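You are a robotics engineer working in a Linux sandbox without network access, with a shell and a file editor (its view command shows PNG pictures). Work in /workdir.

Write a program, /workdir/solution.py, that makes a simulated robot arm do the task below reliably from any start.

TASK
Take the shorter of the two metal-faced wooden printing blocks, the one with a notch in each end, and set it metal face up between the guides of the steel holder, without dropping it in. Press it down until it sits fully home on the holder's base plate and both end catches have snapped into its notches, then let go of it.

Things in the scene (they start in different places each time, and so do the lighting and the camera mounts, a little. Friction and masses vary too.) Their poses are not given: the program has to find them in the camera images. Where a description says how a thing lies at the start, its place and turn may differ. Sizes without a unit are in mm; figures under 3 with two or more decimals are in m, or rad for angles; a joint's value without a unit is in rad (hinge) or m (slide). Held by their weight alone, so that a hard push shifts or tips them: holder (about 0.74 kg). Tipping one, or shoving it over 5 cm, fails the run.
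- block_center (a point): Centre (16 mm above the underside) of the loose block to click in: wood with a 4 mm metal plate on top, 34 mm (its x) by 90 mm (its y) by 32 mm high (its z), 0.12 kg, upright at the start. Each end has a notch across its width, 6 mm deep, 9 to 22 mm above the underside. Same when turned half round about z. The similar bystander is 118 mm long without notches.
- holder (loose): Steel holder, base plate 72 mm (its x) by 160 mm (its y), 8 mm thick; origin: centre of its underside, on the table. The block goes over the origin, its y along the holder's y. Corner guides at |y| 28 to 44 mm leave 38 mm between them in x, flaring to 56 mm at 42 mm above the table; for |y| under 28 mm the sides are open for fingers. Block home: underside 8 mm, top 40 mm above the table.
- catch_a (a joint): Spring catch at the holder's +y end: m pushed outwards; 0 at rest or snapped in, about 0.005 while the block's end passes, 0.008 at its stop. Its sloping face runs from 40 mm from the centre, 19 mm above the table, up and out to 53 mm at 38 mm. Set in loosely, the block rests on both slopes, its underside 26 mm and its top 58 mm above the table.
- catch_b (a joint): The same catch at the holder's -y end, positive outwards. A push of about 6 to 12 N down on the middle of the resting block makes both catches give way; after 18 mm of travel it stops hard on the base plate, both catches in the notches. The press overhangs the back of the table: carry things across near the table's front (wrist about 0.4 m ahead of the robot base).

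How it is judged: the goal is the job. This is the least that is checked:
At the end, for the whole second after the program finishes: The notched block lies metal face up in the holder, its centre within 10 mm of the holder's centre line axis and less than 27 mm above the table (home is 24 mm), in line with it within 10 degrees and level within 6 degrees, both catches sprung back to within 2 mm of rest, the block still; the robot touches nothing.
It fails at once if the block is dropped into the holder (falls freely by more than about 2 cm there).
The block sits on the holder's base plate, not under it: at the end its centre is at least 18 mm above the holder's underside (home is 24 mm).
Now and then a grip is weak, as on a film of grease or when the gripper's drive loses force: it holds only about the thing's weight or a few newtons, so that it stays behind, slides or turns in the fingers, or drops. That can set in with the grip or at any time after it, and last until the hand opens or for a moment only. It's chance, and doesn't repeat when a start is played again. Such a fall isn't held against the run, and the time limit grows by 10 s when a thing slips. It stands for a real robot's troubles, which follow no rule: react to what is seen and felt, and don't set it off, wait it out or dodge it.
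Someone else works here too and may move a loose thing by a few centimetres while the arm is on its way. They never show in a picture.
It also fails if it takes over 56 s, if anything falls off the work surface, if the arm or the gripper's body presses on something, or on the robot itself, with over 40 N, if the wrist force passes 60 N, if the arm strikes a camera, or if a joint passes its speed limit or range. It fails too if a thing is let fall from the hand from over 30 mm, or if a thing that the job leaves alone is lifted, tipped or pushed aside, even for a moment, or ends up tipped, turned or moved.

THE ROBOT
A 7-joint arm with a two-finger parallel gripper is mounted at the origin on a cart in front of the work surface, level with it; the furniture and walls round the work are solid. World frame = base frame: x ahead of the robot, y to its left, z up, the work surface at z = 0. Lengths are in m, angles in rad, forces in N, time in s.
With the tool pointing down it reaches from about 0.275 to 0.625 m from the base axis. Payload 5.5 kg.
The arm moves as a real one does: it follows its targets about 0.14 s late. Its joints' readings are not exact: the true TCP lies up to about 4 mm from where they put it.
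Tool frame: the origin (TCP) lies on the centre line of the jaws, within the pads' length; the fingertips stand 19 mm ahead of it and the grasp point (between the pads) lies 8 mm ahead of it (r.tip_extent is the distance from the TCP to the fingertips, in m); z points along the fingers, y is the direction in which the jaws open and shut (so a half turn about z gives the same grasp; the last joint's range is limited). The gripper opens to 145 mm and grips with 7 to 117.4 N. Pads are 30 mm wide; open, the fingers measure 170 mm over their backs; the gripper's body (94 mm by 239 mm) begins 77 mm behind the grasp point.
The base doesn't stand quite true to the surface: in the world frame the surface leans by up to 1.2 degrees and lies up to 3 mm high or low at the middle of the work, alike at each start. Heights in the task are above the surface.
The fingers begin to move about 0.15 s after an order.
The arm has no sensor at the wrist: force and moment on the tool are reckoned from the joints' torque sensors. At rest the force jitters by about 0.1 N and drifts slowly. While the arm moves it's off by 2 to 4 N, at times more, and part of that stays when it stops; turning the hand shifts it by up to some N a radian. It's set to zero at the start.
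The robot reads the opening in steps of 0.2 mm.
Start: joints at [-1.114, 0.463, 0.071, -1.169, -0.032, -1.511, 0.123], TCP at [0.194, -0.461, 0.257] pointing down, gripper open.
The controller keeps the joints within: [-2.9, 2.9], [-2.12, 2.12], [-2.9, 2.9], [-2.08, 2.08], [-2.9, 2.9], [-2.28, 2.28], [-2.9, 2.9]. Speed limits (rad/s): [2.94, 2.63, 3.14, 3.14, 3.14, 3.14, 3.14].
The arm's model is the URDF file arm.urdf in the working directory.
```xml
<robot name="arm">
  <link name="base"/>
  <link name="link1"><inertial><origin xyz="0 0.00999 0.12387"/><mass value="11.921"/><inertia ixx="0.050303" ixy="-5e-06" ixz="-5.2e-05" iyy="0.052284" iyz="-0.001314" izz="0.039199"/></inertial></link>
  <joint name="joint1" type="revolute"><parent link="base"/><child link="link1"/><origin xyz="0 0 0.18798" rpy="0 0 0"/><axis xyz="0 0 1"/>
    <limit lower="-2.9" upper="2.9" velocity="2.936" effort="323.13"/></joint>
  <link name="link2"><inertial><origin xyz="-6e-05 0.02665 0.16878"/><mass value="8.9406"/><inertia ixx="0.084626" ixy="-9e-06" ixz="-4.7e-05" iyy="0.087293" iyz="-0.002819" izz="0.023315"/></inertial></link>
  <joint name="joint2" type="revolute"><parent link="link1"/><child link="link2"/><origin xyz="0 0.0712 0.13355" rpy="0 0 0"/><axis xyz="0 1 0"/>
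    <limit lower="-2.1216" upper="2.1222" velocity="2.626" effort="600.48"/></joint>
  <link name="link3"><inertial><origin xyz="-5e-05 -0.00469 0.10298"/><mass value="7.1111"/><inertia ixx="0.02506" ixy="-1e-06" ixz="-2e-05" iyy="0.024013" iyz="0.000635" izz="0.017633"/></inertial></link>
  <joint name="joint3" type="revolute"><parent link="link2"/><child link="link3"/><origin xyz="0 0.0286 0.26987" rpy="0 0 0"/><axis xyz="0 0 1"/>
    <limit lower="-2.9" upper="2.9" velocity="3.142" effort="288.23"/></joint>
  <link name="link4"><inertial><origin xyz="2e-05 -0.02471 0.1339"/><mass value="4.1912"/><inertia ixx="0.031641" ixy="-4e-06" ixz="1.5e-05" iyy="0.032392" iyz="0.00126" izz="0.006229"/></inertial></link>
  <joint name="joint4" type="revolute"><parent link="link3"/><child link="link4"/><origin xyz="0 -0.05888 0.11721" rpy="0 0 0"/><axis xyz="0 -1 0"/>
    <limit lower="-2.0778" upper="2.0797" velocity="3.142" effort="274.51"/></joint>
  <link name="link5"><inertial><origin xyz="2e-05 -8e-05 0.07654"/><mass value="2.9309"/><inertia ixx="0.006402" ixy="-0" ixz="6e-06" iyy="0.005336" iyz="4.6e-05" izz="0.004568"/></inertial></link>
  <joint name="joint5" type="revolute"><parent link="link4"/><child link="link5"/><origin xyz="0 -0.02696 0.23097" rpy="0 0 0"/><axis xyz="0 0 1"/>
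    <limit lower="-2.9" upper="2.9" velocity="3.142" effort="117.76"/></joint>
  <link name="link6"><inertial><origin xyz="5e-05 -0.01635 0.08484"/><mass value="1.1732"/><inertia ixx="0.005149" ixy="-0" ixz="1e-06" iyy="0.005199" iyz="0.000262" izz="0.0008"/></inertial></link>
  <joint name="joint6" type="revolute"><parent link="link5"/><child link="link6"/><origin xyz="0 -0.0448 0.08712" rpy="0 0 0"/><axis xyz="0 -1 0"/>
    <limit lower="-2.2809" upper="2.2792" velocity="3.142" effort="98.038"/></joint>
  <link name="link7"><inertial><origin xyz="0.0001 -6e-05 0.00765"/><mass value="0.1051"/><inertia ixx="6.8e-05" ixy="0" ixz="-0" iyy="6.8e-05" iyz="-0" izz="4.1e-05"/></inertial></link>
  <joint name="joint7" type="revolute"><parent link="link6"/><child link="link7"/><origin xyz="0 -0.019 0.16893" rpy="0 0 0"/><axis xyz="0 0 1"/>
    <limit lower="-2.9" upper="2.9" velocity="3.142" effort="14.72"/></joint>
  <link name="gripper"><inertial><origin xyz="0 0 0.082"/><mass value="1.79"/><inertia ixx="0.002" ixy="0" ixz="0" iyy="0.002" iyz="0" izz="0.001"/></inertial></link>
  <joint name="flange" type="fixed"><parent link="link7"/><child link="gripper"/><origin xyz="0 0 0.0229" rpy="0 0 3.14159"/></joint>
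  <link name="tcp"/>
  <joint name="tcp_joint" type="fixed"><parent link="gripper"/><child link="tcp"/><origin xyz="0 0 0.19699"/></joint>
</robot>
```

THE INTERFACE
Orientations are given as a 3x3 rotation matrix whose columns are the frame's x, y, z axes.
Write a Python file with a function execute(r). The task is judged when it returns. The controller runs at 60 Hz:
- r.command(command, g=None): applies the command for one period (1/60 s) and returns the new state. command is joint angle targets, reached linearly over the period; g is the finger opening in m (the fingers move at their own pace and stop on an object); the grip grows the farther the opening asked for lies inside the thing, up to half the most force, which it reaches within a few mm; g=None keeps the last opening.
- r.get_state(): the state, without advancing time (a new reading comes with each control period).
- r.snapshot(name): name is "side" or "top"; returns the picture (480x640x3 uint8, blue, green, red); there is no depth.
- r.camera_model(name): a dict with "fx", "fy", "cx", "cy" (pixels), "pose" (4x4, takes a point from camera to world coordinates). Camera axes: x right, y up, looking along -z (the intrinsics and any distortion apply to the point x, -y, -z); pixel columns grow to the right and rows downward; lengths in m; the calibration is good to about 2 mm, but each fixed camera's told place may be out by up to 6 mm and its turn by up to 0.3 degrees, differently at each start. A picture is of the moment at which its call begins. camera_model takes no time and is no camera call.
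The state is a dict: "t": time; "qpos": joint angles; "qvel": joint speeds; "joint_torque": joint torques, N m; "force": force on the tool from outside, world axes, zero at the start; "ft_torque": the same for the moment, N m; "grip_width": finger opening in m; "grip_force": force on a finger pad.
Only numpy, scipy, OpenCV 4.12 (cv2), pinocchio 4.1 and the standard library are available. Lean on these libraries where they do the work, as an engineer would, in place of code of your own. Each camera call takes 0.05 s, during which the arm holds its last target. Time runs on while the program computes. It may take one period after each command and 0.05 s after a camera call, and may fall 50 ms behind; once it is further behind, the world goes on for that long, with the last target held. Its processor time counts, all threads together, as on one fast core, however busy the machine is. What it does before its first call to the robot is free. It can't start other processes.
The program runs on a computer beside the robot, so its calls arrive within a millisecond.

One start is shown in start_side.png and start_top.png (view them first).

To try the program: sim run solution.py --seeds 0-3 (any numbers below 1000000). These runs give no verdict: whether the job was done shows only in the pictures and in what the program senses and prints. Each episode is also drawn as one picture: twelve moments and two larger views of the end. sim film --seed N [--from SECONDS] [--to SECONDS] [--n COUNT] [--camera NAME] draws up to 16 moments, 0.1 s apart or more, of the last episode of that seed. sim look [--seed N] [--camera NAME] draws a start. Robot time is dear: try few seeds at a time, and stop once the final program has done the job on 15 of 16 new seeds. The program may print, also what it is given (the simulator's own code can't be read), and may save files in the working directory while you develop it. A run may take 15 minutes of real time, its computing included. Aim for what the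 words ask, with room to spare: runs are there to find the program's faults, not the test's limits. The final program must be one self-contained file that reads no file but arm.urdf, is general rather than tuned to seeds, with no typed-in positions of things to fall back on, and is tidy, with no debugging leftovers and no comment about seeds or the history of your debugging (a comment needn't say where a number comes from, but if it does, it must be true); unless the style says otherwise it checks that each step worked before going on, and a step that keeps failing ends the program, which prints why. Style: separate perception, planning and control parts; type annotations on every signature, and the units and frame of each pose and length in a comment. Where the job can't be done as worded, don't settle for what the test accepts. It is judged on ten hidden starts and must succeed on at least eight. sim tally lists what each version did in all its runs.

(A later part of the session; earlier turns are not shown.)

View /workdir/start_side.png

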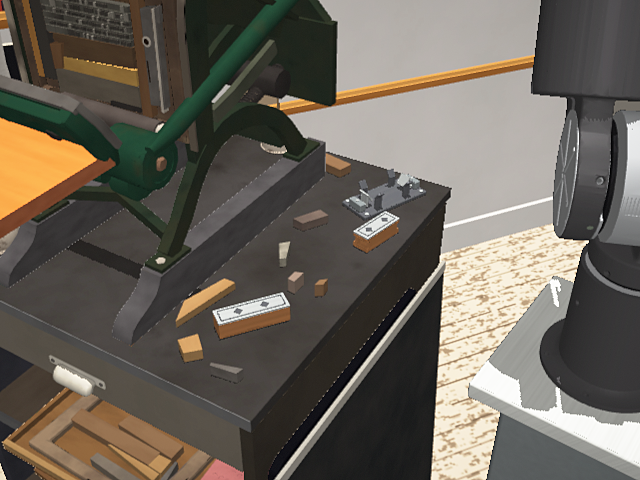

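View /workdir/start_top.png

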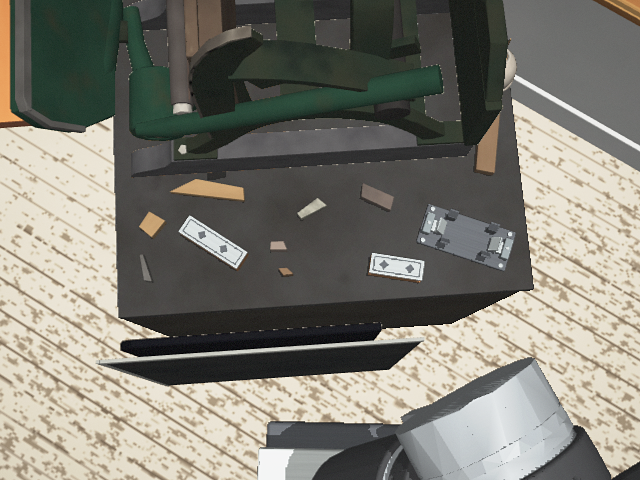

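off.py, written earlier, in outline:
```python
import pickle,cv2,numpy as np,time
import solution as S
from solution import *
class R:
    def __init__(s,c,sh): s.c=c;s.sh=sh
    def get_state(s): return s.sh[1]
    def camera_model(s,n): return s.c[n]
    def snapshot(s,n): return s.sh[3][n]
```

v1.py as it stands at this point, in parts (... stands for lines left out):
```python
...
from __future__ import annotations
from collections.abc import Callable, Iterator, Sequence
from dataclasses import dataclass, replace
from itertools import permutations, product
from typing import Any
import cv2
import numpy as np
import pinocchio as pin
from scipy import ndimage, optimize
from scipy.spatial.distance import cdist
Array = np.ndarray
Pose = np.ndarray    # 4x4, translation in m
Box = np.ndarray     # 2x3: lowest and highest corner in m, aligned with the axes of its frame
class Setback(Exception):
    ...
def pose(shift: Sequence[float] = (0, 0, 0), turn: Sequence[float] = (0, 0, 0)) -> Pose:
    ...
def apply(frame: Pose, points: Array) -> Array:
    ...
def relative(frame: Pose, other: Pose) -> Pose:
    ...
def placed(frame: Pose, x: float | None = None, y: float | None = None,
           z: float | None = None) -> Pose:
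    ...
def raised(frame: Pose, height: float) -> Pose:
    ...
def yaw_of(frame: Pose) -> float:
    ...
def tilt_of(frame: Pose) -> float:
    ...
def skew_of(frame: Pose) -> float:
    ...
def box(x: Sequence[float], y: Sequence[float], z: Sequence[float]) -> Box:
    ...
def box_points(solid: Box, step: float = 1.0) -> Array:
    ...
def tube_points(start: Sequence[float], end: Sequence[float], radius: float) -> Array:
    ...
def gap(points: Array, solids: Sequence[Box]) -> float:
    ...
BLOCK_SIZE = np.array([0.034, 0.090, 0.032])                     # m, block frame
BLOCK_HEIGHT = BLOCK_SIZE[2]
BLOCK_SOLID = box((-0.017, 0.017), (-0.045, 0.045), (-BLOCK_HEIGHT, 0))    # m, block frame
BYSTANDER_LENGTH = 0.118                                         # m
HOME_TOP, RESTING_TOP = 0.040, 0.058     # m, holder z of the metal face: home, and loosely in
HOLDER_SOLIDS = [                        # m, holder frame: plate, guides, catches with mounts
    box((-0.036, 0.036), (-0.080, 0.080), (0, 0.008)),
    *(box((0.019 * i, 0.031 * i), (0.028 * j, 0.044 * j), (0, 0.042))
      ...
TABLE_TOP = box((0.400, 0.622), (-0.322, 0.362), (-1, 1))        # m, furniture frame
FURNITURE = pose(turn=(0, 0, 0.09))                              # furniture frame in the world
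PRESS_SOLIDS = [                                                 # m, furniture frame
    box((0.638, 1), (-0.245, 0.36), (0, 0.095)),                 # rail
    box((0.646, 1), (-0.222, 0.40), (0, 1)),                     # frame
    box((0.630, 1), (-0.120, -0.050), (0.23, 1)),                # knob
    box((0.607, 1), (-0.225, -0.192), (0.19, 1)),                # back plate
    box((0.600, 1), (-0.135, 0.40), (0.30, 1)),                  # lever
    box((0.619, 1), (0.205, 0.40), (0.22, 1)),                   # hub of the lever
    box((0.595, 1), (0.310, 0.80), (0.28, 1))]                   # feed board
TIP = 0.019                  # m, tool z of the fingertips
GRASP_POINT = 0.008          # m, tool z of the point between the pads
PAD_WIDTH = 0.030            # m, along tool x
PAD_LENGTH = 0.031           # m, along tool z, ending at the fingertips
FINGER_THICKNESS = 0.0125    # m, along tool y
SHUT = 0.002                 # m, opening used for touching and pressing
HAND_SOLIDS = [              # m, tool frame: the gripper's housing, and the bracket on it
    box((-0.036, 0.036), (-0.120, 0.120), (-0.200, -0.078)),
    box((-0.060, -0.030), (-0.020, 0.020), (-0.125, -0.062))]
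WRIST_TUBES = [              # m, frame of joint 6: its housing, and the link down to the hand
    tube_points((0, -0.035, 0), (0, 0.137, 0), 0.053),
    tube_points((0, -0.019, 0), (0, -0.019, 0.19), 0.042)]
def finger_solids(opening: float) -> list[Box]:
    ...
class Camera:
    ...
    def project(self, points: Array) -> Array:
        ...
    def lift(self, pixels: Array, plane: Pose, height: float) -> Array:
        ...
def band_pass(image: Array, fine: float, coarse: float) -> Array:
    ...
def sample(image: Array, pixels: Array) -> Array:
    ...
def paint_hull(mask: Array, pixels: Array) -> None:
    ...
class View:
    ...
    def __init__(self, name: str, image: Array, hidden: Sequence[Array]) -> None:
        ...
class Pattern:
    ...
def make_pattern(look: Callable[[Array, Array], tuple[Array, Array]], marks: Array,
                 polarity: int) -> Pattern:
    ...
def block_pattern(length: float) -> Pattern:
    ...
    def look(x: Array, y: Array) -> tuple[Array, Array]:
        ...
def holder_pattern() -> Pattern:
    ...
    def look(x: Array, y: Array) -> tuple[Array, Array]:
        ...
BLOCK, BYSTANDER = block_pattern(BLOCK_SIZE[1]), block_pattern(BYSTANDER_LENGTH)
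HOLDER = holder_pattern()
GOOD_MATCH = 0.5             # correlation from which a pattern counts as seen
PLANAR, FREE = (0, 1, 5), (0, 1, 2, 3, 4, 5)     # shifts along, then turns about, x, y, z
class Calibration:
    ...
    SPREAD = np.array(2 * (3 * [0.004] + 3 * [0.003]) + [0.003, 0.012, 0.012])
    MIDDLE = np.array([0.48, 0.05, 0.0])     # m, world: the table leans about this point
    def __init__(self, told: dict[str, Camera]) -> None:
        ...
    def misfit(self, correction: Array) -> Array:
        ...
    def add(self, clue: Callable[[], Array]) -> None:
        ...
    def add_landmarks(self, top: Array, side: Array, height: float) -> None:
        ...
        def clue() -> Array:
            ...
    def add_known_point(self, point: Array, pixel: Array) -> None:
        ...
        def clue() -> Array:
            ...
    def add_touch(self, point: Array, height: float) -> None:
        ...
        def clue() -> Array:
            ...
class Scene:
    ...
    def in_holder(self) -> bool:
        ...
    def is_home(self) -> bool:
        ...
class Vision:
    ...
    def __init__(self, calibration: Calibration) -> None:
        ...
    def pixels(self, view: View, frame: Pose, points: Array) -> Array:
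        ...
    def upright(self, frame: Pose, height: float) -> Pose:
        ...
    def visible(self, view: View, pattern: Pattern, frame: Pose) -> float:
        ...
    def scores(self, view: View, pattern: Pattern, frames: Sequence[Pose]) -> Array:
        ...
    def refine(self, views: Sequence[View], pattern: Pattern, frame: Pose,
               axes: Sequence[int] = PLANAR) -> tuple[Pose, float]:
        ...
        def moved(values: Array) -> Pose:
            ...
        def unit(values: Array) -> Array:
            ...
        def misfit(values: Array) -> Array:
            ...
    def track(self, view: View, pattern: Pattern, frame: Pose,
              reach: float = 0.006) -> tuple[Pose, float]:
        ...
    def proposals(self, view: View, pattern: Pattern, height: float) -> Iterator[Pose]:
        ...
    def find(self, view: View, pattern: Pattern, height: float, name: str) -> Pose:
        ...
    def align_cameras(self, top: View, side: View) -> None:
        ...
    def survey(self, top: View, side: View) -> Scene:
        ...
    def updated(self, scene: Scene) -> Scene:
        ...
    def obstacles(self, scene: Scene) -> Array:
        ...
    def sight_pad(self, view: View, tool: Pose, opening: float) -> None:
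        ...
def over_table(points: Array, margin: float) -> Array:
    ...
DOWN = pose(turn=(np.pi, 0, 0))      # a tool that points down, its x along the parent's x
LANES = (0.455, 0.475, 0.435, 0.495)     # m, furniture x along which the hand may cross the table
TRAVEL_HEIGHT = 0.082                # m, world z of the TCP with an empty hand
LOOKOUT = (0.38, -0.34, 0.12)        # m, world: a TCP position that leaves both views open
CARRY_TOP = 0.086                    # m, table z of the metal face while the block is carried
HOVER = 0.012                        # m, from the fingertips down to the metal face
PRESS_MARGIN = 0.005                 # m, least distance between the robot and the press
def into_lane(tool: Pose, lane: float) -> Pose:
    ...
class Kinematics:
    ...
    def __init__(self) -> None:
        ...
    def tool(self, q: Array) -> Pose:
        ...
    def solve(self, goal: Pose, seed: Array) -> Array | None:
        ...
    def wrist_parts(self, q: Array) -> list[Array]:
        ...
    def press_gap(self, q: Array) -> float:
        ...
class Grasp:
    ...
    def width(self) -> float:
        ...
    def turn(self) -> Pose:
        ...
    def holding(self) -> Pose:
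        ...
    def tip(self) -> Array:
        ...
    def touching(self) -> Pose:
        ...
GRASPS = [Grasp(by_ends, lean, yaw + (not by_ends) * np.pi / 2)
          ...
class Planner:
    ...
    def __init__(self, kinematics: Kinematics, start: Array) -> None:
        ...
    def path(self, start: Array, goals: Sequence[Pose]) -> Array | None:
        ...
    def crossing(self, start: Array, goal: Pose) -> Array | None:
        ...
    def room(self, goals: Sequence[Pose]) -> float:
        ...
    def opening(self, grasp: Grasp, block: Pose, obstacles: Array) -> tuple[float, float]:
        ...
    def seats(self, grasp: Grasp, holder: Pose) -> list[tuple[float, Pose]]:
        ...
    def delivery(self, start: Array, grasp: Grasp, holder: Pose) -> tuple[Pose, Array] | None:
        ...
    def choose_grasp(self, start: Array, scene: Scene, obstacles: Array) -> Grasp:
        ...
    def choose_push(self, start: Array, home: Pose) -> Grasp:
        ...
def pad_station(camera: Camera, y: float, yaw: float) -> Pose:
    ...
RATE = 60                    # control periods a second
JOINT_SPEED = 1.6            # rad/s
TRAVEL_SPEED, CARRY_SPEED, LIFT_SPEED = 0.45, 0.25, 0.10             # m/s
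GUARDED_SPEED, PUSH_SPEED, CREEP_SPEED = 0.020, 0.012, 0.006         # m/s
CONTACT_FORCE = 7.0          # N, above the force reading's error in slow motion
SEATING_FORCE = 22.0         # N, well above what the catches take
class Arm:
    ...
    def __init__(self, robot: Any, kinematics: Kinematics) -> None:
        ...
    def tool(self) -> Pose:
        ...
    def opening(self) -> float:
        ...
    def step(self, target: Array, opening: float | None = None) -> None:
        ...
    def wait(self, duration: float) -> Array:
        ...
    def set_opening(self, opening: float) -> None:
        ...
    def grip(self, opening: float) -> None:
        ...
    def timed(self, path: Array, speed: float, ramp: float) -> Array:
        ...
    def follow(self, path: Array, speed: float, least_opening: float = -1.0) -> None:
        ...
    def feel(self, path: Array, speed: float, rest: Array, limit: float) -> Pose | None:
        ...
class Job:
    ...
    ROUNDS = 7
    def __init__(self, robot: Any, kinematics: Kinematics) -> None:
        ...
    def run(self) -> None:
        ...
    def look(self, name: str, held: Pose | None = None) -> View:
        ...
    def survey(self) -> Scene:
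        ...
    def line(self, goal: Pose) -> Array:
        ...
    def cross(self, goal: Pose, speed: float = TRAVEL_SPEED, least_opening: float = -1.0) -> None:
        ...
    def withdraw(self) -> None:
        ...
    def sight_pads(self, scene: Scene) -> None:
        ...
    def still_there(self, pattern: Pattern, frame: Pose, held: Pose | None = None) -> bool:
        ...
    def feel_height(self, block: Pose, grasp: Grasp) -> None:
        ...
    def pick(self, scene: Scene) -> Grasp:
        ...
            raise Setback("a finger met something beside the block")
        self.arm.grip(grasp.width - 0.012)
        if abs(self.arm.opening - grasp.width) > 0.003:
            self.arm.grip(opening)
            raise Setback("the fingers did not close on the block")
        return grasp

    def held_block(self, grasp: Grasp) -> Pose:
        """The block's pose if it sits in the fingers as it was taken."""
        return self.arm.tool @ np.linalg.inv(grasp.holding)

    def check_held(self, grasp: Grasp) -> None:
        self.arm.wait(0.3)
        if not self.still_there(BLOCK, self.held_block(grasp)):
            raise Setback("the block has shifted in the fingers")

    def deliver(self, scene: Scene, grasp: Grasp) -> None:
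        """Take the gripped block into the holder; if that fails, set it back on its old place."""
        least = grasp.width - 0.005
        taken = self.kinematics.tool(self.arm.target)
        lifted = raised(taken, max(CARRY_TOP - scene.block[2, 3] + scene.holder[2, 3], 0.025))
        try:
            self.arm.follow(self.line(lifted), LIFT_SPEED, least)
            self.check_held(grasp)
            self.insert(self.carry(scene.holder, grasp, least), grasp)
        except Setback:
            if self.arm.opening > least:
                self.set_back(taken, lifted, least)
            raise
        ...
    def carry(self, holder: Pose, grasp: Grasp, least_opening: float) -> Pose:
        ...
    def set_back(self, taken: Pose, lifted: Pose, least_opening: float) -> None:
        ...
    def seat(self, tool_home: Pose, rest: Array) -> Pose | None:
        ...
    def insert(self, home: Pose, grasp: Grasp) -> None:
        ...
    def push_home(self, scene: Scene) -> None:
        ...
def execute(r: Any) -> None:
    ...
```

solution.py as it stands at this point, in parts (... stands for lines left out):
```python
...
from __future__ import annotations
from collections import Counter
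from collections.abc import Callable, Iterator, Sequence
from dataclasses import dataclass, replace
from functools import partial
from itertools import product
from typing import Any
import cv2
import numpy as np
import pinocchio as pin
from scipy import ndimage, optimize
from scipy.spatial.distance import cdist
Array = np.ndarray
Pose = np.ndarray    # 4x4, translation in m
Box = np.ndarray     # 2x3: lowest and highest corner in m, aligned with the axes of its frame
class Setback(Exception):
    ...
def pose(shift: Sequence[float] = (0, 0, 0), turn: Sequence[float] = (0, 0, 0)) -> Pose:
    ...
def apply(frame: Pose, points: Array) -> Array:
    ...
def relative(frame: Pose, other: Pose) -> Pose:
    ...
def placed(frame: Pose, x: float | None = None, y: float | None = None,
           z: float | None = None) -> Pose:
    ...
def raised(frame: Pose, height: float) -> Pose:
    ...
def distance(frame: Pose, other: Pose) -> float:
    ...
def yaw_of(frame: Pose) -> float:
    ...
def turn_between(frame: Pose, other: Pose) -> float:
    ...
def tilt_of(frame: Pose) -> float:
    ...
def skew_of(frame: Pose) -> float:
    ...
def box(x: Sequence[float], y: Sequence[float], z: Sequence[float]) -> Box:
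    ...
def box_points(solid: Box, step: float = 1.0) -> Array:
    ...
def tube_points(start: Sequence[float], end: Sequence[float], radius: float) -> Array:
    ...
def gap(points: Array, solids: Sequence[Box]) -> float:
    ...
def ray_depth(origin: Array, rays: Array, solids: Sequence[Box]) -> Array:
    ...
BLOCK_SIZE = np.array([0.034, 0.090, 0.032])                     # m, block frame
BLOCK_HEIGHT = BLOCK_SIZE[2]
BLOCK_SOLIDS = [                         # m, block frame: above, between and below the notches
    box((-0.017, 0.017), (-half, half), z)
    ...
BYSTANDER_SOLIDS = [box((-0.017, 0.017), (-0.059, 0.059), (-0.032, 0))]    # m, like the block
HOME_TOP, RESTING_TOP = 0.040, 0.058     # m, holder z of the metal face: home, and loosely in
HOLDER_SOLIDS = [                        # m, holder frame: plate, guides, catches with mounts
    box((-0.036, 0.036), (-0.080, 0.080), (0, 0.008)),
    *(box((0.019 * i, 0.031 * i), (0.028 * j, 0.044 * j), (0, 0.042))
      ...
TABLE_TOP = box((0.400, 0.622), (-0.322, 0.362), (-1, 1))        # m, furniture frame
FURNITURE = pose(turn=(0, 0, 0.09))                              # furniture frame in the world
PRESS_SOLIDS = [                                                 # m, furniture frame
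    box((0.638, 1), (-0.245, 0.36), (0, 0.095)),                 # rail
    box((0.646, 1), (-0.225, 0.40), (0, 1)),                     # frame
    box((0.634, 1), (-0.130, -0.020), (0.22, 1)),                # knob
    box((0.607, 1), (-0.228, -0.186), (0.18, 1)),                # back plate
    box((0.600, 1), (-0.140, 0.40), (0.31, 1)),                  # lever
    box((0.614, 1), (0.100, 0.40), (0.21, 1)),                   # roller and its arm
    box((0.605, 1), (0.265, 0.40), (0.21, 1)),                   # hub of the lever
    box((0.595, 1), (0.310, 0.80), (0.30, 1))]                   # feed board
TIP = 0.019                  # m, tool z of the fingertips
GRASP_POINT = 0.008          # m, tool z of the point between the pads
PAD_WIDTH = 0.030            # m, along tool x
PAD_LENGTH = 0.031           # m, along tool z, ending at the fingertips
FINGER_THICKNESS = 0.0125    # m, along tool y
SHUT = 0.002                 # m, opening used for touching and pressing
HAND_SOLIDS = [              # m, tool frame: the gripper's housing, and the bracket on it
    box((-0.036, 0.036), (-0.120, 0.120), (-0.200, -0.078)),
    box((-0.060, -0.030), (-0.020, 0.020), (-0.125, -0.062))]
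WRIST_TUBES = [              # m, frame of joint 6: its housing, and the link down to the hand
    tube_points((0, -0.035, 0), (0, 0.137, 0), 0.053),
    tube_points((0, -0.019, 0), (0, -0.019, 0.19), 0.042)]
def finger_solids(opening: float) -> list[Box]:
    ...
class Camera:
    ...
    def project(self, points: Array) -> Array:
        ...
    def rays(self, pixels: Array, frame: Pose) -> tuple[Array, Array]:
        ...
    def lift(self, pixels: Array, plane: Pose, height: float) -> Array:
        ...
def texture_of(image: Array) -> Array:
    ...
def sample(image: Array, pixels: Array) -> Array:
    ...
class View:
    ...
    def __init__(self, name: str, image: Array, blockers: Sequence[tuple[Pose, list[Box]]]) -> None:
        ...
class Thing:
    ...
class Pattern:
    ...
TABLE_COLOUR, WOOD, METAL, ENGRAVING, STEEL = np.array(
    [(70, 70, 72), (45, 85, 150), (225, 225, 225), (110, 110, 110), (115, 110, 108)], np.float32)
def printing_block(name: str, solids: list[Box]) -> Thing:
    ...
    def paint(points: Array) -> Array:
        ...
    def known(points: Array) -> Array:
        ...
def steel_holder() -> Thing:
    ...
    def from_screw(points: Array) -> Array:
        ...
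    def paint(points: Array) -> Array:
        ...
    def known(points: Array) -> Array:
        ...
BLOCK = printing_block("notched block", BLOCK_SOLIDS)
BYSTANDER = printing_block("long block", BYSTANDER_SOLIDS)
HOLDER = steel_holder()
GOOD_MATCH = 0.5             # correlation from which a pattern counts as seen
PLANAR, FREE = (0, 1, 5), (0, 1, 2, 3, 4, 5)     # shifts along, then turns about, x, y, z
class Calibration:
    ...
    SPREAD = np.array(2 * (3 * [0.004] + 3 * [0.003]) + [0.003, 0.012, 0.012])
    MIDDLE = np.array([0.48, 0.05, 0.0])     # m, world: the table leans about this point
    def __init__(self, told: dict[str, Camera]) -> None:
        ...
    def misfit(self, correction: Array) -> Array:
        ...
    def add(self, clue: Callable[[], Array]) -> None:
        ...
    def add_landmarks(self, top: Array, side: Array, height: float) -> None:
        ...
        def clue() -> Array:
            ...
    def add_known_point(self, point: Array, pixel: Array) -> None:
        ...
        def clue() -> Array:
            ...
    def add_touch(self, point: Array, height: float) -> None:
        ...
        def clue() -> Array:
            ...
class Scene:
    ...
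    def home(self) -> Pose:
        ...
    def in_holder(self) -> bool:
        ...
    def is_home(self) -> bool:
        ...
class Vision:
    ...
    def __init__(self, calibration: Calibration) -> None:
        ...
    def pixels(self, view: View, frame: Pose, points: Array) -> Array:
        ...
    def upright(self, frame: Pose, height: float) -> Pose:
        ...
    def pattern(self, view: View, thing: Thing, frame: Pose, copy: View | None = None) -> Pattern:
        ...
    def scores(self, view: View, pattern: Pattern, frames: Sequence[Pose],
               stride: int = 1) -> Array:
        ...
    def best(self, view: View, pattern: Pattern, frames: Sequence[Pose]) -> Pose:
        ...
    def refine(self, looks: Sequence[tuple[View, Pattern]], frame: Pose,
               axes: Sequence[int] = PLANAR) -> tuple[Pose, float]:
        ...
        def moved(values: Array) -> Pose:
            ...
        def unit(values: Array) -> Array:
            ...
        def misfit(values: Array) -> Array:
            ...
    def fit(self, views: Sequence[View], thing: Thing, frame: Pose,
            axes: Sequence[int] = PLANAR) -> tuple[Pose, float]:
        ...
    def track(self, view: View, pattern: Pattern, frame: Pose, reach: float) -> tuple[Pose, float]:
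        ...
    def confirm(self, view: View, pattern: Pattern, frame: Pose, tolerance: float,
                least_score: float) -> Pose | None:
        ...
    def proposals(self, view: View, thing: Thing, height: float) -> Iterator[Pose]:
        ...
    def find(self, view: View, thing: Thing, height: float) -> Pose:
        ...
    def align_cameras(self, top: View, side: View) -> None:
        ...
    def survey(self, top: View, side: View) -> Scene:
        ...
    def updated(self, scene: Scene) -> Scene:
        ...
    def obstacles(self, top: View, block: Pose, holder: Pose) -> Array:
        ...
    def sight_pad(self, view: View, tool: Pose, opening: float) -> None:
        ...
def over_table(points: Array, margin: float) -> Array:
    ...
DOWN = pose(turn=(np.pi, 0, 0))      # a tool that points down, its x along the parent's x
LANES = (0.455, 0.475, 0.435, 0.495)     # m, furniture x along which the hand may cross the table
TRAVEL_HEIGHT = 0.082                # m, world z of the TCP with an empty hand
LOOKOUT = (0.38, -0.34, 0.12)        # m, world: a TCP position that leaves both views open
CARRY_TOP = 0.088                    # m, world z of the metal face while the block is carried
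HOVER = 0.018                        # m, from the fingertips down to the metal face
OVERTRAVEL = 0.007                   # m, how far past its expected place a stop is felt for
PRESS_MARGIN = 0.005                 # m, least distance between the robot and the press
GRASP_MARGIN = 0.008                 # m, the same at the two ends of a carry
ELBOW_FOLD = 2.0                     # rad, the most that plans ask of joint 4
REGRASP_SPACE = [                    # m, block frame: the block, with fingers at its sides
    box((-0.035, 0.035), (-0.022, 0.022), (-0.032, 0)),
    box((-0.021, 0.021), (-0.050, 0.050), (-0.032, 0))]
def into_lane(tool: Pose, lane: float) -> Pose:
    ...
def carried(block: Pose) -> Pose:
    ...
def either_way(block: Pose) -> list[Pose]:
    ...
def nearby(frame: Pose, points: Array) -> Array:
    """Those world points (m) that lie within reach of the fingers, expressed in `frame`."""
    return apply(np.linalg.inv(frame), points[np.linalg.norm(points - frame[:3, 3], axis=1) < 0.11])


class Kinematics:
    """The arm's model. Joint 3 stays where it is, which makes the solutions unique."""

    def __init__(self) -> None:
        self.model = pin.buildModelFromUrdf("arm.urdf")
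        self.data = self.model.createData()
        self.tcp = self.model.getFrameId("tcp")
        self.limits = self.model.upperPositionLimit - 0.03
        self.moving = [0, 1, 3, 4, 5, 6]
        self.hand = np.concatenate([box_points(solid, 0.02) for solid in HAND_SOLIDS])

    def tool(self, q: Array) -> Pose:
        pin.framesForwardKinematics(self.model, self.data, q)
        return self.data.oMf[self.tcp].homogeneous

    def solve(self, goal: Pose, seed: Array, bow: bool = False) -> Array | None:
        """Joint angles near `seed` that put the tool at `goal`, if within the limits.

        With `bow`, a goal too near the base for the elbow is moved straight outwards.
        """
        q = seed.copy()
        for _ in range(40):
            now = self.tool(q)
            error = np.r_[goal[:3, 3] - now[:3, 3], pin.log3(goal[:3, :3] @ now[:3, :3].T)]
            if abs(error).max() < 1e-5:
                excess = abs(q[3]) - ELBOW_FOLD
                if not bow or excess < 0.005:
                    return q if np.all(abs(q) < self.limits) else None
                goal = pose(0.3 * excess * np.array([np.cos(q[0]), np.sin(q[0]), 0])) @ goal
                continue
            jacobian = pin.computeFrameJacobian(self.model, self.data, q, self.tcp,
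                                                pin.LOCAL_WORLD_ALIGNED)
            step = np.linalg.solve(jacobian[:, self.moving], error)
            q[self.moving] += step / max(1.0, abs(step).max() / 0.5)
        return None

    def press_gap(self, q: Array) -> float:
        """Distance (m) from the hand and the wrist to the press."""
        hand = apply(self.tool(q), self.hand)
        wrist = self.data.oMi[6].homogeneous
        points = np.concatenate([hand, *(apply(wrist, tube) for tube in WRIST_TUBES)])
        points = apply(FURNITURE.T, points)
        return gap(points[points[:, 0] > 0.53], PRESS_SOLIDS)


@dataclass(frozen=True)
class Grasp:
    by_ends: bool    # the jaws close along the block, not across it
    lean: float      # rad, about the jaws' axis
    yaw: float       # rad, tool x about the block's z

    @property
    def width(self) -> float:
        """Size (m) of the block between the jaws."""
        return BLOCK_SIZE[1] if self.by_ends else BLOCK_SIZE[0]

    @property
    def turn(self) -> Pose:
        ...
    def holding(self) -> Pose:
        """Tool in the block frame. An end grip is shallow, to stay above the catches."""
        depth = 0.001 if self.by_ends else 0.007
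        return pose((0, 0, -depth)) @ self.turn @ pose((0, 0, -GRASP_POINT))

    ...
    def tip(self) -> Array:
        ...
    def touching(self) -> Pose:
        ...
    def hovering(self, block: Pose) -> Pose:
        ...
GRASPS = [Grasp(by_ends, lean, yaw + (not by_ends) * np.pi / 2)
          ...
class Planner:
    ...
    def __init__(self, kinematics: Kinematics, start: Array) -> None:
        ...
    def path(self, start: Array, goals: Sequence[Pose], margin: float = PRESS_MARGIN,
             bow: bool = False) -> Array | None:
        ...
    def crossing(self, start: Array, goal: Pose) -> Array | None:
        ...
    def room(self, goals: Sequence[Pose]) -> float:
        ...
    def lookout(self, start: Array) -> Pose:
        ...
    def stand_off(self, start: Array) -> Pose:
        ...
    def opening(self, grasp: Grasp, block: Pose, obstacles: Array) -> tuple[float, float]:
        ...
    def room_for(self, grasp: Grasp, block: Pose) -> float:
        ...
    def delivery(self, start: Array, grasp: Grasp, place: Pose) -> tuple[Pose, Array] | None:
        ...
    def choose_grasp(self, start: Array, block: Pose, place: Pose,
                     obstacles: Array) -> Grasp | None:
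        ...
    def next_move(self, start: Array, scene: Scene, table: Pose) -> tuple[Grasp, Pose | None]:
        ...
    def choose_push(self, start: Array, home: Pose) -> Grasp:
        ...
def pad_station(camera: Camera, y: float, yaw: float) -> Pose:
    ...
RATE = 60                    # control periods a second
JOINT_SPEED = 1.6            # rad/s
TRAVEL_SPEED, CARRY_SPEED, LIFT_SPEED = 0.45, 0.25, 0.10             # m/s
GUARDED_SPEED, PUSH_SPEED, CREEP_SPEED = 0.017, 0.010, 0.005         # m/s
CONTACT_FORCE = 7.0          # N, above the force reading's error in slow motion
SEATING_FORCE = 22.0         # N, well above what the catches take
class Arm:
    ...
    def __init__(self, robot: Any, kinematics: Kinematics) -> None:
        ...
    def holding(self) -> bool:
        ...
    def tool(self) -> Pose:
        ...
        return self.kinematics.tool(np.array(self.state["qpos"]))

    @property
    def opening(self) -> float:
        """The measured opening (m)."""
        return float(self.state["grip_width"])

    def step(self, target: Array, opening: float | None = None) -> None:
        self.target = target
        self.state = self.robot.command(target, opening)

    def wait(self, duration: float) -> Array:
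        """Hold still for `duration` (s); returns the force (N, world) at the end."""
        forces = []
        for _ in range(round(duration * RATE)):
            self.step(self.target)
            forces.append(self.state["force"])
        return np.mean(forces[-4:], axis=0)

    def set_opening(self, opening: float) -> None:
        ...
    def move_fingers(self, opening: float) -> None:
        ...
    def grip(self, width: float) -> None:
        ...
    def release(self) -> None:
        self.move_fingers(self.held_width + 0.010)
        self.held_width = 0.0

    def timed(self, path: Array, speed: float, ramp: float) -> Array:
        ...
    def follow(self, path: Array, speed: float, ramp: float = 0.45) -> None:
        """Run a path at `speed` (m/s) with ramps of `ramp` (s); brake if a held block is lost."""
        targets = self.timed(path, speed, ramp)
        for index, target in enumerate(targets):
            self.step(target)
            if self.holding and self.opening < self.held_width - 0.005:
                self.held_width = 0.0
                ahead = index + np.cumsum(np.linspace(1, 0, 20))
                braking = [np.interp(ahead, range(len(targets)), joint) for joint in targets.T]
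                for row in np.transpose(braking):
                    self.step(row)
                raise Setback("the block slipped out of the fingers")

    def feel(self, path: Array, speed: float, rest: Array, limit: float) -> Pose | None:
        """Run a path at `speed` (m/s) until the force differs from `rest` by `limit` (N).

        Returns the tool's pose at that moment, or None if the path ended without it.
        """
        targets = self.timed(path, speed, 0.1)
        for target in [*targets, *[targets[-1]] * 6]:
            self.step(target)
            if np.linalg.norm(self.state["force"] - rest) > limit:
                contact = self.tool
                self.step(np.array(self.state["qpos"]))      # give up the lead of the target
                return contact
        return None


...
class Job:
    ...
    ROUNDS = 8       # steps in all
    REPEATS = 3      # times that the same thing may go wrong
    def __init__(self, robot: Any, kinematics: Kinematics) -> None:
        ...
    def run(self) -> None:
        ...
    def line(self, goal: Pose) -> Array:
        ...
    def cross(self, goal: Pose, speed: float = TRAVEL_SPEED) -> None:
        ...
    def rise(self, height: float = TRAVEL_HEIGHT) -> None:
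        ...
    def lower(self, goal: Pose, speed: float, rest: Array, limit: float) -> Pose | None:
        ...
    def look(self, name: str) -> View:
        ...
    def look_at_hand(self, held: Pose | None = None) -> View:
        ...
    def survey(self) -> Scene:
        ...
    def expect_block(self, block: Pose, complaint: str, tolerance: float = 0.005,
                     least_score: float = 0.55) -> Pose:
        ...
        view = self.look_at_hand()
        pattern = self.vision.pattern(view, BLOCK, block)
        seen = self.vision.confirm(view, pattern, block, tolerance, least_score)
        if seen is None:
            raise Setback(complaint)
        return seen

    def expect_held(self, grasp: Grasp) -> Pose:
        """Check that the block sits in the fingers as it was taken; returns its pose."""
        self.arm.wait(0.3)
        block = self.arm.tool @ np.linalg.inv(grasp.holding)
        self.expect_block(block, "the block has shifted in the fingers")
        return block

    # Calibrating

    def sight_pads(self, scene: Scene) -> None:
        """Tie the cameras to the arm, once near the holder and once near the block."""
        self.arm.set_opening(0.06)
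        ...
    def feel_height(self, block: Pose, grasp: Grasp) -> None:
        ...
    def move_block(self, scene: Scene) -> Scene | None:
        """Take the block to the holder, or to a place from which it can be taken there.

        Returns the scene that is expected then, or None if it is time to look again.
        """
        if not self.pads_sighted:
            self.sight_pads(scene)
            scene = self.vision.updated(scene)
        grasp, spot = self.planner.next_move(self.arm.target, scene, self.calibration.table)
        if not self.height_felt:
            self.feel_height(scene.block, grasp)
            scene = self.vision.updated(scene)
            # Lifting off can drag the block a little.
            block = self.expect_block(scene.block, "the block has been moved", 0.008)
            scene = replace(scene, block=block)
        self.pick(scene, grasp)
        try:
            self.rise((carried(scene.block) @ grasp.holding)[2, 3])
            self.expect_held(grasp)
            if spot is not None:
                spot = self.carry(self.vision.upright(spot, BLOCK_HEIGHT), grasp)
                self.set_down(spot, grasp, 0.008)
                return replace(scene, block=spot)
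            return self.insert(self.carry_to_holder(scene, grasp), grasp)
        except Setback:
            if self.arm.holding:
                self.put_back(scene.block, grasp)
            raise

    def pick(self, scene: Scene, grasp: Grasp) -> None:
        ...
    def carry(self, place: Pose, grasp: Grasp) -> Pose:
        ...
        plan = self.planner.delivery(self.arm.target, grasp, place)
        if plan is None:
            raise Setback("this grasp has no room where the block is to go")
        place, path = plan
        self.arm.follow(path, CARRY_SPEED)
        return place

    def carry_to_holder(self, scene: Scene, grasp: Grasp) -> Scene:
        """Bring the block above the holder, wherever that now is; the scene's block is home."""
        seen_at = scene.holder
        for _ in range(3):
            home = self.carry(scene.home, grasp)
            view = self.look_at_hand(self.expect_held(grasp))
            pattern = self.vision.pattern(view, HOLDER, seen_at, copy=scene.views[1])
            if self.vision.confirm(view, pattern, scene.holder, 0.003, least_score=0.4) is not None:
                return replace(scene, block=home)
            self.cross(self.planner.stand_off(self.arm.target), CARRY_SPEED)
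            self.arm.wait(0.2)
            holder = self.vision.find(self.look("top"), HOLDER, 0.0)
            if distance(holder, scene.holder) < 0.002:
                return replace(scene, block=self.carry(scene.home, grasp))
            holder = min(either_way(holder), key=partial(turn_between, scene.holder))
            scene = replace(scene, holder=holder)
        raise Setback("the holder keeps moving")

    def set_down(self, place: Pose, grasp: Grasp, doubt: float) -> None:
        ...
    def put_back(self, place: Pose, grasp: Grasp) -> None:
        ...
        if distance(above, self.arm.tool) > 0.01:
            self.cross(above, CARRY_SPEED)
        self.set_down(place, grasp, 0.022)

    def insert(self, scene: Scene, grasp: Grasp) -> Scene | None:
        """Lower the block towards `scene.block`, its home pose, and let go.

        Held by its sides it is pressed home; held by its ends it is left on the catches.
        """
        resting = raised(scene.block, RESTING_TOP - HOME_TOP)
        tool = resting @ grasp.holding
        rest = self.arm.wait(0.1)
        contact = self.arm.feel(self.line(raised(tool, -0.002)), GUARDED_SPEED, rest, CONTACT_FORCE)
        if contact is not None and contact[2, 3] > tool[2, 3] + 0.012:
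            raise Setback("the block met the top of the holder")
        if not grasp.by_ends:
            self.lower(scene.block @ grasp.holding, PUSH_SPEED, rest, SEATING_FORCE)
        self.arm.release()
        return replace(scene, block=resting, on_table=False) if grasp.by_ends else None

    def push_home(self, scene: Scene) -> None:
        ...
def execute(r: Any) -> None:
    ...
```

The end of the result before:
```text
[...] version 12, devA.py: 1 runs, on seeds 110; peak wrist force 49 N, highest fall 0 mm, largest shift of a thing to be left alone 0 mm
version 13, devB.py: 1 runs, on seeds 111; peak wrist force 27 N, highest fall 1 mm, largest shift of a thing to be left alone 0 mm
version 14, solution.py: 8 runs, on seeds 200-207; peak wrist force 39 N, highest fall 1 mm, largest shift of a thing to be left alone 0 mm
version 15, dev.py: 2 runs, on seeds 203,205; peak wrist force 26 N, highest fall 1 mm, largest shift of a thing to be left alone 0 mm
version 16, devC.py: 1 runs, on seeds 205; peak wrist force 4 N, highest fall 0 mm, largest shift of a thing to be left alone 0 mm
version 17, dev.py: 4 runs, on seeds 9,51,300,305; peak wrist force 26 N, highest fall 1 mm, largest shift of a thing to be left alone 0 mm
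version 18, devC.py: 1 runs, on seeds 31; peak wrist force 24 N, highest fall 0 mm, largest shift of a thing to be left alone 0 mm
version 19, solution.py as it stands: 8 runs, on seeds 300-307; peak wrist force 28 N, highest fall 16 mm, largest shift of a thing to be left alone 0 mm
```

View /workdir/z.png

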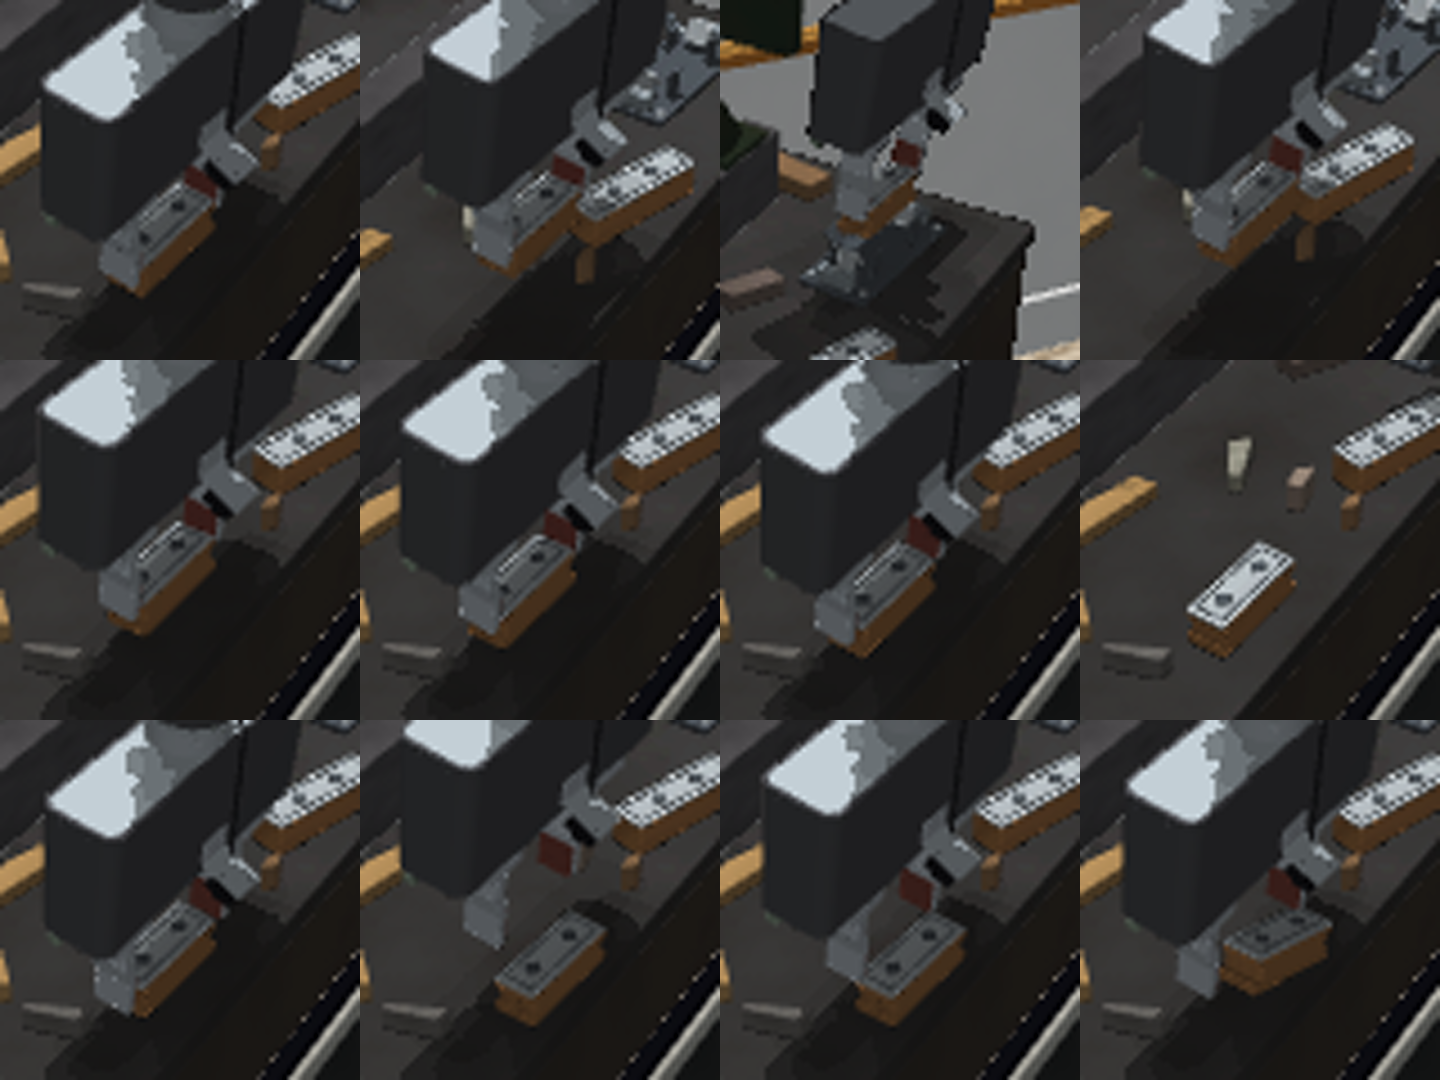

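```bash
cd /workdir && cat > sl.py <<'E'
from off import *
import glob,os
K=Kinematics()
for f in sorted(glob.glob('data/r_*.pkl'),key=os.path.getmtime):
    cm,shots,log,corr=pickle.load(open(f,'rb'))
    t=np.array([s['t'] for s in log]);g=np.array([s['grip_force'] for s in log]);w=np.array([s['grip_width'] for s in log])*1000
    on=(abs(w-33.7)<1.2)|(abs(w-89.7)<1.2)
    lab,n=ndimage.label(on)
    out=[]
    for k in range(1,n+1):
        i=np.flatnonzero(lab==k)
        if len(i)>25:
            weak=(g[i][12:-3]<45).sum();out.append('%.1f-%.1f weak %d'%(t[i[0]],t[i[-1]],weak))
            if weak>2:
                j=np.arange(i[0],min(i[-1]+25,len(t)));ch=[x for x in j if abs(g[x]-g[x-1])>.25 or w[x]!=w[x-1]]
                print('    ',[(round(t[x],2),round(g[x],1),round(w[x],1)) for x in ch][:60].__repr__().replace('np.float64',''))
    print(f,out,'idle force',g[~on].max().round(2),np.percentile(g[~on],95).round(2))
E
python3 sl.py
```

```text
data/r_264113.pkl ['17.8-26.6 weak 0'] idle force 13.43 0.0
data/r_277578.pkl ['13.1-21.9 weak 0'] idle force 8.85 0.0
data/r_278006.pkl ['17.8-23.9 weak 0'] idle force 11.68 3.34
data/r_249232.pkl ['13.3-20.2 weak 0'] idle force 13.79 4.03
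data/r_258478.pkl ['12.7-23.4 weak 0'] idle force 5.23 0.0
data/r_246787.pkl ['12.4-21.6 weak 0'] idle force 7.88 0.0
data/r_264076.pkl ['17.4-23.7 weak 0'] idle force 13.63 2.24
     [((18.71), (58.7), (33.7)), ((18.89), (44.0), (33.9)), ((18.91), (24.7), (33.9)), ((18.92), (13.9), (34.0)), ((18.94), (8.9), (34.0)), ((18.96), (7.2), (34.0)), ((18.98), (6.5), (34.0)), ((18.99), (6.1), (34.0)), ((19.31), (5.8), (33.9)), ((19.32), (5.6), (33.7)), ((19.34), (0.5), (31.8)), ((19.36), (0.0), (28.9)), ((19.38), (0.0), (26.8)), ((19.39), (0.0), (25.4)), ((19.41), (0.0), (24.3)), ((19.42), (0.0), (23.7)), ((19.44), (0.0), (23.2)), ((19.46), (0.0), (22.8)), ((19.48), (0.0), (22.6)), ((19.49), (0.0), (22.5)), ((19.51), (0.0), (22.3)), ((19.52), (0.0), (22.2)), ((19.58), (0.0), (22.0))]
data/r_284296.pkl ['18.7-19.3 weak 23', '28.1-37.1 weak 0'] idle force 6.11 0.0
data/r_253228.pkl ['18.6-24.5 weak 0', '31.1-41.4 weak 0'] idle force 8.54 0.0
data/r_253131.pkl ['13.2-18.8 weak 0'] idle force 13.64 2.7
data/r_244220.pkl ['12.2-17.4 weak 0'] idle force 19.73 3.15
     [((12.62), (53.5), (33.9)), ((12.64), (58.7), (33.7)), ((17.89), (43.9), (33.9)), ((17.91), (24.7), (33.9)), ((17.92), (14.5), (34.0)), ((17.94), (10.9), (34.0)), ((17.96), (9.4), (34.0)), ((17.98), (8.8), (34.0)), ((17.99), (8.5), (34.0)), ((18.06), (58.7), (33.7)), ((20.56), (0.0), (34.5)), ((20.58), (0.0), (35.9)), ((20.59), (0.0), (37.9)), ((20.61), (0.0), (39.6)), ((20.62), (0.0), (41.0)), ((20.64), (0.0), (41.8)), ((20.66), (0.0), (42.4)), ((20.68), (0.0), (42.9)), ((20.69), (0.0), (43.2)), ((20.71), (0.0), (43.5)), ((20.72), (0.0), (43.7)), ((20.76), (0.0), (43.8)), ((20.81), (0.0), (44.0))]
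data/r_254580.pkl ['12.6-20.6 weak 10'] idle force 10.71 0.14
data/r_264846.pkl ['18.1-24.2 weak 0'] idle force 12.41 2.45
data/r_257091.pkl ['12.1-20.6 weak 0'] idle force 4.59 0.0
data/r_256603.pkl ['16.4-22.3 weak 0'] idle force 13.11 3.03
data/r_254563.pkl ['12.4-22.1 weak 0', '30.9-39.8 weak 0'] idle force 8.55 0.0
data/r_284063.pkl ['12.8-21.6 weak 0'] idle force 13.24 2.84
data/r_248869.pkl ['16.8-25.6 weak 0'] idle force 7.75 0.0
data/r_255038.pkl [] idle force 0.0 0.0
data/r_260733.pkl ['12.4-18.6 weak 0'] idle force 11.42 3.0
data/r_252007.pkl ['16.1-21.9 weak 0'] idle force 12.84 2.85
data/r_249072.pkl ['19.7-26.2 weak 0'] idle force 11.86 2.47
data/r_252023.pkl ['16.8-25.6 weak 0'] idle force 10.97 0.0
data/r_254190.pkl ['17.8-24.1 weak 0'] idle force 12.86 2.43
```

```bash
cd /workdir && cp solution.py v19.py && python3 - <<'E'
s=open('solution.py').read()
def rep(a,b):
    global s
    assert s.count(a)==1,a
    s=s.replace(a,b)
rep('''    def step(self, target: Array, opening: float | None = None) -> None:
        self.target = target
        self.state = self.robot.command(target, opening)
''','''    def step(self, target: Array, opening: float | None = None) -> None:
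        """One control period; notices if the fingers close past a block that they held."""
        self.target = target
        self.state = self.robot.command(target, opening)
        if self.holding and self.opening < self.held_width - 0.005:
            self.held_width = 0.0
            raise Setback("the block slipped out of the fingers")
''')
rep('''        self.move_fingers(self.held_width + 0.010)
        self.held_width = 0.0
''','''        width, self.held_width = self.held_width, 0.0
        self.move_fingers(width + 0.010)
''')
rep('''            self.step(target)
            if self.holding and self.opening < self.held_width - 0.005:
                self.held_width = 0.0
                ahead''','''            try:
                self.step(target)
            except Setback:
                ahead''')
rep('''                    self.step(row)
                raise Setback("the block slipped out of the fingers")
''','''                    self.step(row)
                raise
''')
rep('''    by_ends: bool    # the jaws close along the block, not across it
    lean: float      # rad, about the jaws' axis
    yaw: float       # rad, tool x about the block's z
''','''    by_ends: bool        # the jaws close along the block, not across it
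    lean: float          # rad, about the jaws' axis
    yaw: float           # rad, tool x about the block's z
    sag: float = 0.0     # m, along block z: how far the block has slid down in the fingers
''')
rep("return pose((0, 0, -depth)) @ self.turn","return pose((0, 0, self.sag - depth)) @ self.turn")
rep('''    def expect_held(self, grasp: Grasp) -> Pose:
        """Check that the block sits in the fingers as it was taken; returns its pose."""
        self.arm.wait(0.3)
        block = self.arm.tool @ np.linalg.inv(grasp.holding)
        self.expect_block(block, "the block has shifted in the fingers")
        return block
''','''    def held_block(self, grasp: Grasp) -> Pose:
        """The pose that the block has if it sits in the fingers as `grasp` says."""
        return self.arm.tool @ np.linalg.inv(grasp.holding)

    def check_grasp(self, grasp: Grasp) -> Grasp:
        """The grasp as the side view shows it. The block may have sagged, but not turned."""
        self.arm.wait(0.3)
        view = self.look_at_hand()
        pattern = self.vision.pattern(view, BLOCK, self.held_block(grasp))
        if self.vision.confirm(view, pattern, self.held_block(grasp), 0.005, 0.55) is not None:
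            return grasp
        sagged = [replace(grasp, sag=sag) for sag in np.arange(0.002, 0.0141, 0.001)]
        scores = self.vision.scores(view, pattern, [self.held_block(guess) for guess in sagged])
        grasp = sagged[scores.argmax()]
        self.expect_block(self.held_block(grasp), "the block has shifted in the fingers")
        return grasp
''')
rep('''            self.expect_held(grasp)
            if spot''','''            if self.check_grasp(grasp).sag:
                raise Setback("the block is sliding out of the fingers")
            if spot''')
rep("return self.insert(self.carry_to_holder(scene, grasp), grasp)","return self.insert(*self.carry_to_holder(scene, grasp))")
rep('''    def carry_to_holder(self, scene: Scene, grasp: Grasp) -> Scene:
        """Bring the block above the holder, wherever that now is; the scene's block is home."""
''','''    def carry_to_holder(self, scene: Scene, grasp: Grasp) -> tuple[Scene, Grasp]:
        """Bring the block above the holder, wherever that now is.

        Returns the scene with the block at its home pose, and the grasp as it is by then.
        """
''')
rep('''            view = self.look_at_hand(self.expect_held(grasp))
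''','''            grasp = self.check_grasp(grasp)
            view = self.look_at_hand(self.held_block(grasp))
''')
rep("return replace(scene, block=home)","return replace(scene, block=home), grasp")
rep("return replace(scene, block=self.carry(scene.home, grasp))","return replace(scene, block=self.carry(scene.home, grasp)), grasp")
rep('''        Held by its sides it is pressed home; held by its ends it is left on the catches.
''','''        Held firmly by its sides it is pressed home; otherwise it is left on the catches.
''')
rep('''        if not grasp.by_ends:
            self.lower(scene.block @ grasp.holding, PUSH_SPEED, rest, SEATING_FORCE)
        self.arm.release()
        return replace(scene, block=resting, on_table=False) if grasp.by_ends else None
''','''        if grasp.by_ends or grasp.sag:
            self.arm.release()
            return replace(scene, block=resting, on_table=False)
        self.lower(scene.block @ grasp.holding, PUSH_SPEED, rest, SEATING_FORCE)
        self.arm.release()
        return None
''')
open('solution.py','w').write(s)
E
grep -n "expect_held" solution.py; awk 'length>100' solution.py; sed -n '/def move_block/,/def pick/p' solution.py
```

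```text
    def move_block(self, scene: Scene) -> Scene | None:
        """Take the block to the holder, or to a place from which it can be taken there.

        Returns the scene that is expected then, or None if it is time to look again.
        """
        if not self.pads_sighted:
            self.sight_pads(scene)
            scene = self.vision.updated(scene)
        grasp, spot = self.planner.next_move(self.arm.target, scene, self.calibration.table)
        if not self.height_felt:
            self.feel_height(scene.block, grasp)
            scene = self.vision.updated(scene)
            # Lifting off can drag the block a little.
            block = self.expect_block(scene.block, "the block has been moved", 0.008)
            scene = replace(scene, block=block)
        self.pick(scene, grasp)
        try:
            self.rise((carried(scene.block) @ grasp.holding)[2, 3])
            if self.check_grasp(grasp).sag:
                raise Setback("the block is sliding out of the fingers")
            if spot is not None:
                spot = self.carry(self.vision.upright(spot, BLOCK_HEIGHT), grasp)
                self.set_down(spot, grasp, 0.008)
                return replace(scene, block=spot)
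            return self.insert(*self.carry_to_holder(scene, grasp))
        except Setback:
            if self.arm.holding:
                self.put_back(scene.block, grasp)
            raise

    def pick(self, scene: Scene, grasp: Grasp) -> None:
```

```bash
cd /workdir && cat > inj2.py <<'E'

_S={'pick':0,'skip':False,'shut':None}
_pk=Job.pick;_cg=Job.check_grasp
def _pick(s,scene,g):
    _S['pick']+=1
    if _S['pick']==1 and LOSE:
        _pk(s,scene,g);w=s.arm.held_width;s.arm.held_width=0;s.arm.move_fingers(w+.006);s.arm.held_width=w;_S['shut']=w-.012
    else:
        _pk(s,scene,replace(g,sag=.007 if g.by_ends else .011));_S['skip']=True
def _check(s,g):
    if _S['shut']: s.arm.set_opening(_S['shut']);_S['shut']=None;s.arm.wait(.2)
    if _S['skip']: _S['skip']=False;return g
    x=_cg(s,g);print(_t(),'grasp seen',x);return x
Job.pick=_pick;Job.check_grasp=_check
E
(cat solution.py dbg.py inj2.py; echo LOSE=True) > devA.py;  (cat solution.py dbg.py inj2.py; echo LOSE=False) > devB.py; sim run devA.py --seeds 305 | grep -v drawn; sim run devB.py --seeds 304 | grep -v drawn
```

```text
seed 305: ran (42.78 s, 1.77 s of it while the program computed)
  peaks (forces smoothed over 0.04 s; joint_speed as a share of its limit): {'wrist_N': 24.73, 'joint_speed': 0.51}; upsets: ['block was moved 32 mm at 3.1 s']
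  printed:
    0.0 survey B [ 439.4  240.8   33.6 -178.8    0.1] H [ 523.8 -156.9    1.3 -177.8    0.1] rel [  69.1 -400.7   32.    -1.     0. ] True
    4.3 Grasp(by_ends=True, lean=0.12, yaw=3.141592653589793, sag=0.0)  [ 441.   240.5   33.8 -179.1    0.1] [0.11 0.01]
    6.4  see B vis 0.92 sc 0.46 [11.9 -2.2 -0.8] w 2.0 f 0
    Setback at 6.4 s: the block has been moved.
    8.7 survey B [ 428.8  269.5   33.7 -179.     0.1] H [ 524.9 -157.8    2.8 -177.9    0.1] rel [  80.7 -430.5   32.    -1.1    0. ] True
    8.7 Grasp(by_ends=True, lean=0.12, yaw=3.141592653589793, sag=0.0)  [ 428.8  269.5   33.7 -179.     0.1] [0.106  0.0073]
    11.4  see B vis 0.94 sc 0.88 [ 0.2 -0.5 -0. ] w 2.0 f 0
    13.8 feel 0.005 short 7.4 [-2.7  0.4  9.4]
    14.2  see B vis 0.93 sc 0.88 [2.3 2.1 0.3] w 2.0 f 0
    15.4  see B vis 0.88 sc 0.87 [ 0.1  0.3 -0.2] w 108.0 f 0
    Setback at 19.6 s: the block slipped out of the fingers.
    21.6 survey B [ 426.8  263.9   34.1 -177.6    0.1] H [ 524.7 -157.4    3.1 -177.9    0.1] rel [  82.6 -424.5   32.     0.3    0. ] True
    21.6 Grasp(by_ends=True, lean=0.12, yaw=3.141592653589793, sag=0.0)  [ 426.8  263.9   34.1 -177.6    0.1] [0.11 0.01]
    25.0  see B vis 0.87 sc 0.88 [ 0.3 -0.2 -0.2] w 110.0 f 0
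    30.7  see B vis 0.55 sc 0.88 [  4.3 -10.    1. ] w 89.2 f 59
    30.7  see B vis 0.61 sc 0.87 [-0.1 -2.2  1. ] w 89.2 f 59
    30.7 grasp seen Grasp(by_ends=True, lean=0.12, yaw=3.141592653589793, sag=np.float64(0.006))
    30.7  see H vis 0.77 sc 0.50 [ 1.7 -1.3 -0.5] w 89.2 f 59
    34.4  see B vis 0.94 sc 0.74 [-0.3 -2.3  0.5] w 2.0 f 0
    39.5 feel 0.005 short 6.3 [-4.5  2.4 23.1]
    41.1 survey B [ 522.9 -153.2   44.  -178.     0.7] H [ 524.9 -152.7    3.1    2.3    0.1] rel [ -2.1  -0.5  40.9 179.8   0.6] False
    The block is home in the holder.
    table [ 0.0026 -0.0024 -0.0001] misfit 1.3 [ 1.  -0.2 -0.9  0.1  0. ]
    id 254190
1 run
seed 304: ran (27.3 s, 1.2 s of it while the program computed)
  peaks (forces smoothed over 0.04 s; joint_speed as a share of its limit): {'wrist_N': 26.99, 'joint_speed': 0.51}
  printed:
    0.0 survey B [487.5 -41.8  34.1 -35.    0.3] H [ 497.7 -196.7    2.9 -174.1    0.3] rel [  -5.8 -155.    32.   139.2    0. ] True
    3.7 Grasp(by_ends=False, lean=-0.48, yaw=4.71238898038469, sag=0.0)  [488.4 -43.6  34.9 -35.    0.4] [0.054 0.01 ]
    5.3  see B vis 0.96 sc 0.86 [-0.3  0.3 -0.1] w 2.0 f 0
    8.0 feel 0.005 short 5.8 [-1.9 -0.6 10.3]
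    8.5  see B vis 0.93 sc 0.86 [-0.5  0.5 -0.1] w 2.0 f 0
    9.6  see B vis 0.82 sc 0.86 [ 0.5 -0.  -0.2] w 54.0 f 0
    14.6  see B vis 0.64 sc 0.79 [-5.9 14.2  1.5] w 33.4 f 59
    14.6  see B vis 0.69 sc 0.80 [-0.5  0.9  1.2] w 33.4 f 59
    14.6 grasp seen Grasp(by_ends=False, lean=-0.48, yaw=4.71238898038469, sag=np.float64(0.01))
    14.6  see H vis 0.72 sc 0.67 [ 0.9 -0.5 -0.5] w 33.4 f 59
    19.2  see B vis 0.94 sc 0.72 [-0.8  0.8  0.2] w 2.0 f 0
    24.2 feel 0.005 short 7.0 [-3.8  2.2 23.8]
    25.6 survey B [ 497.2 -199.    42.7    5.8    0.9] H [ 499.  -198.6    2.7    5.9    0.4] rel [-1.9 -0.5 40.  -0.1  1.2] False
    The block is home in the holder.
    table [ 0.0011 -0.0062 -0.0009] misfit 1.2 [ 1.   0.3 -1.  -0.4 -0.1]
    id 247819
1 run
```

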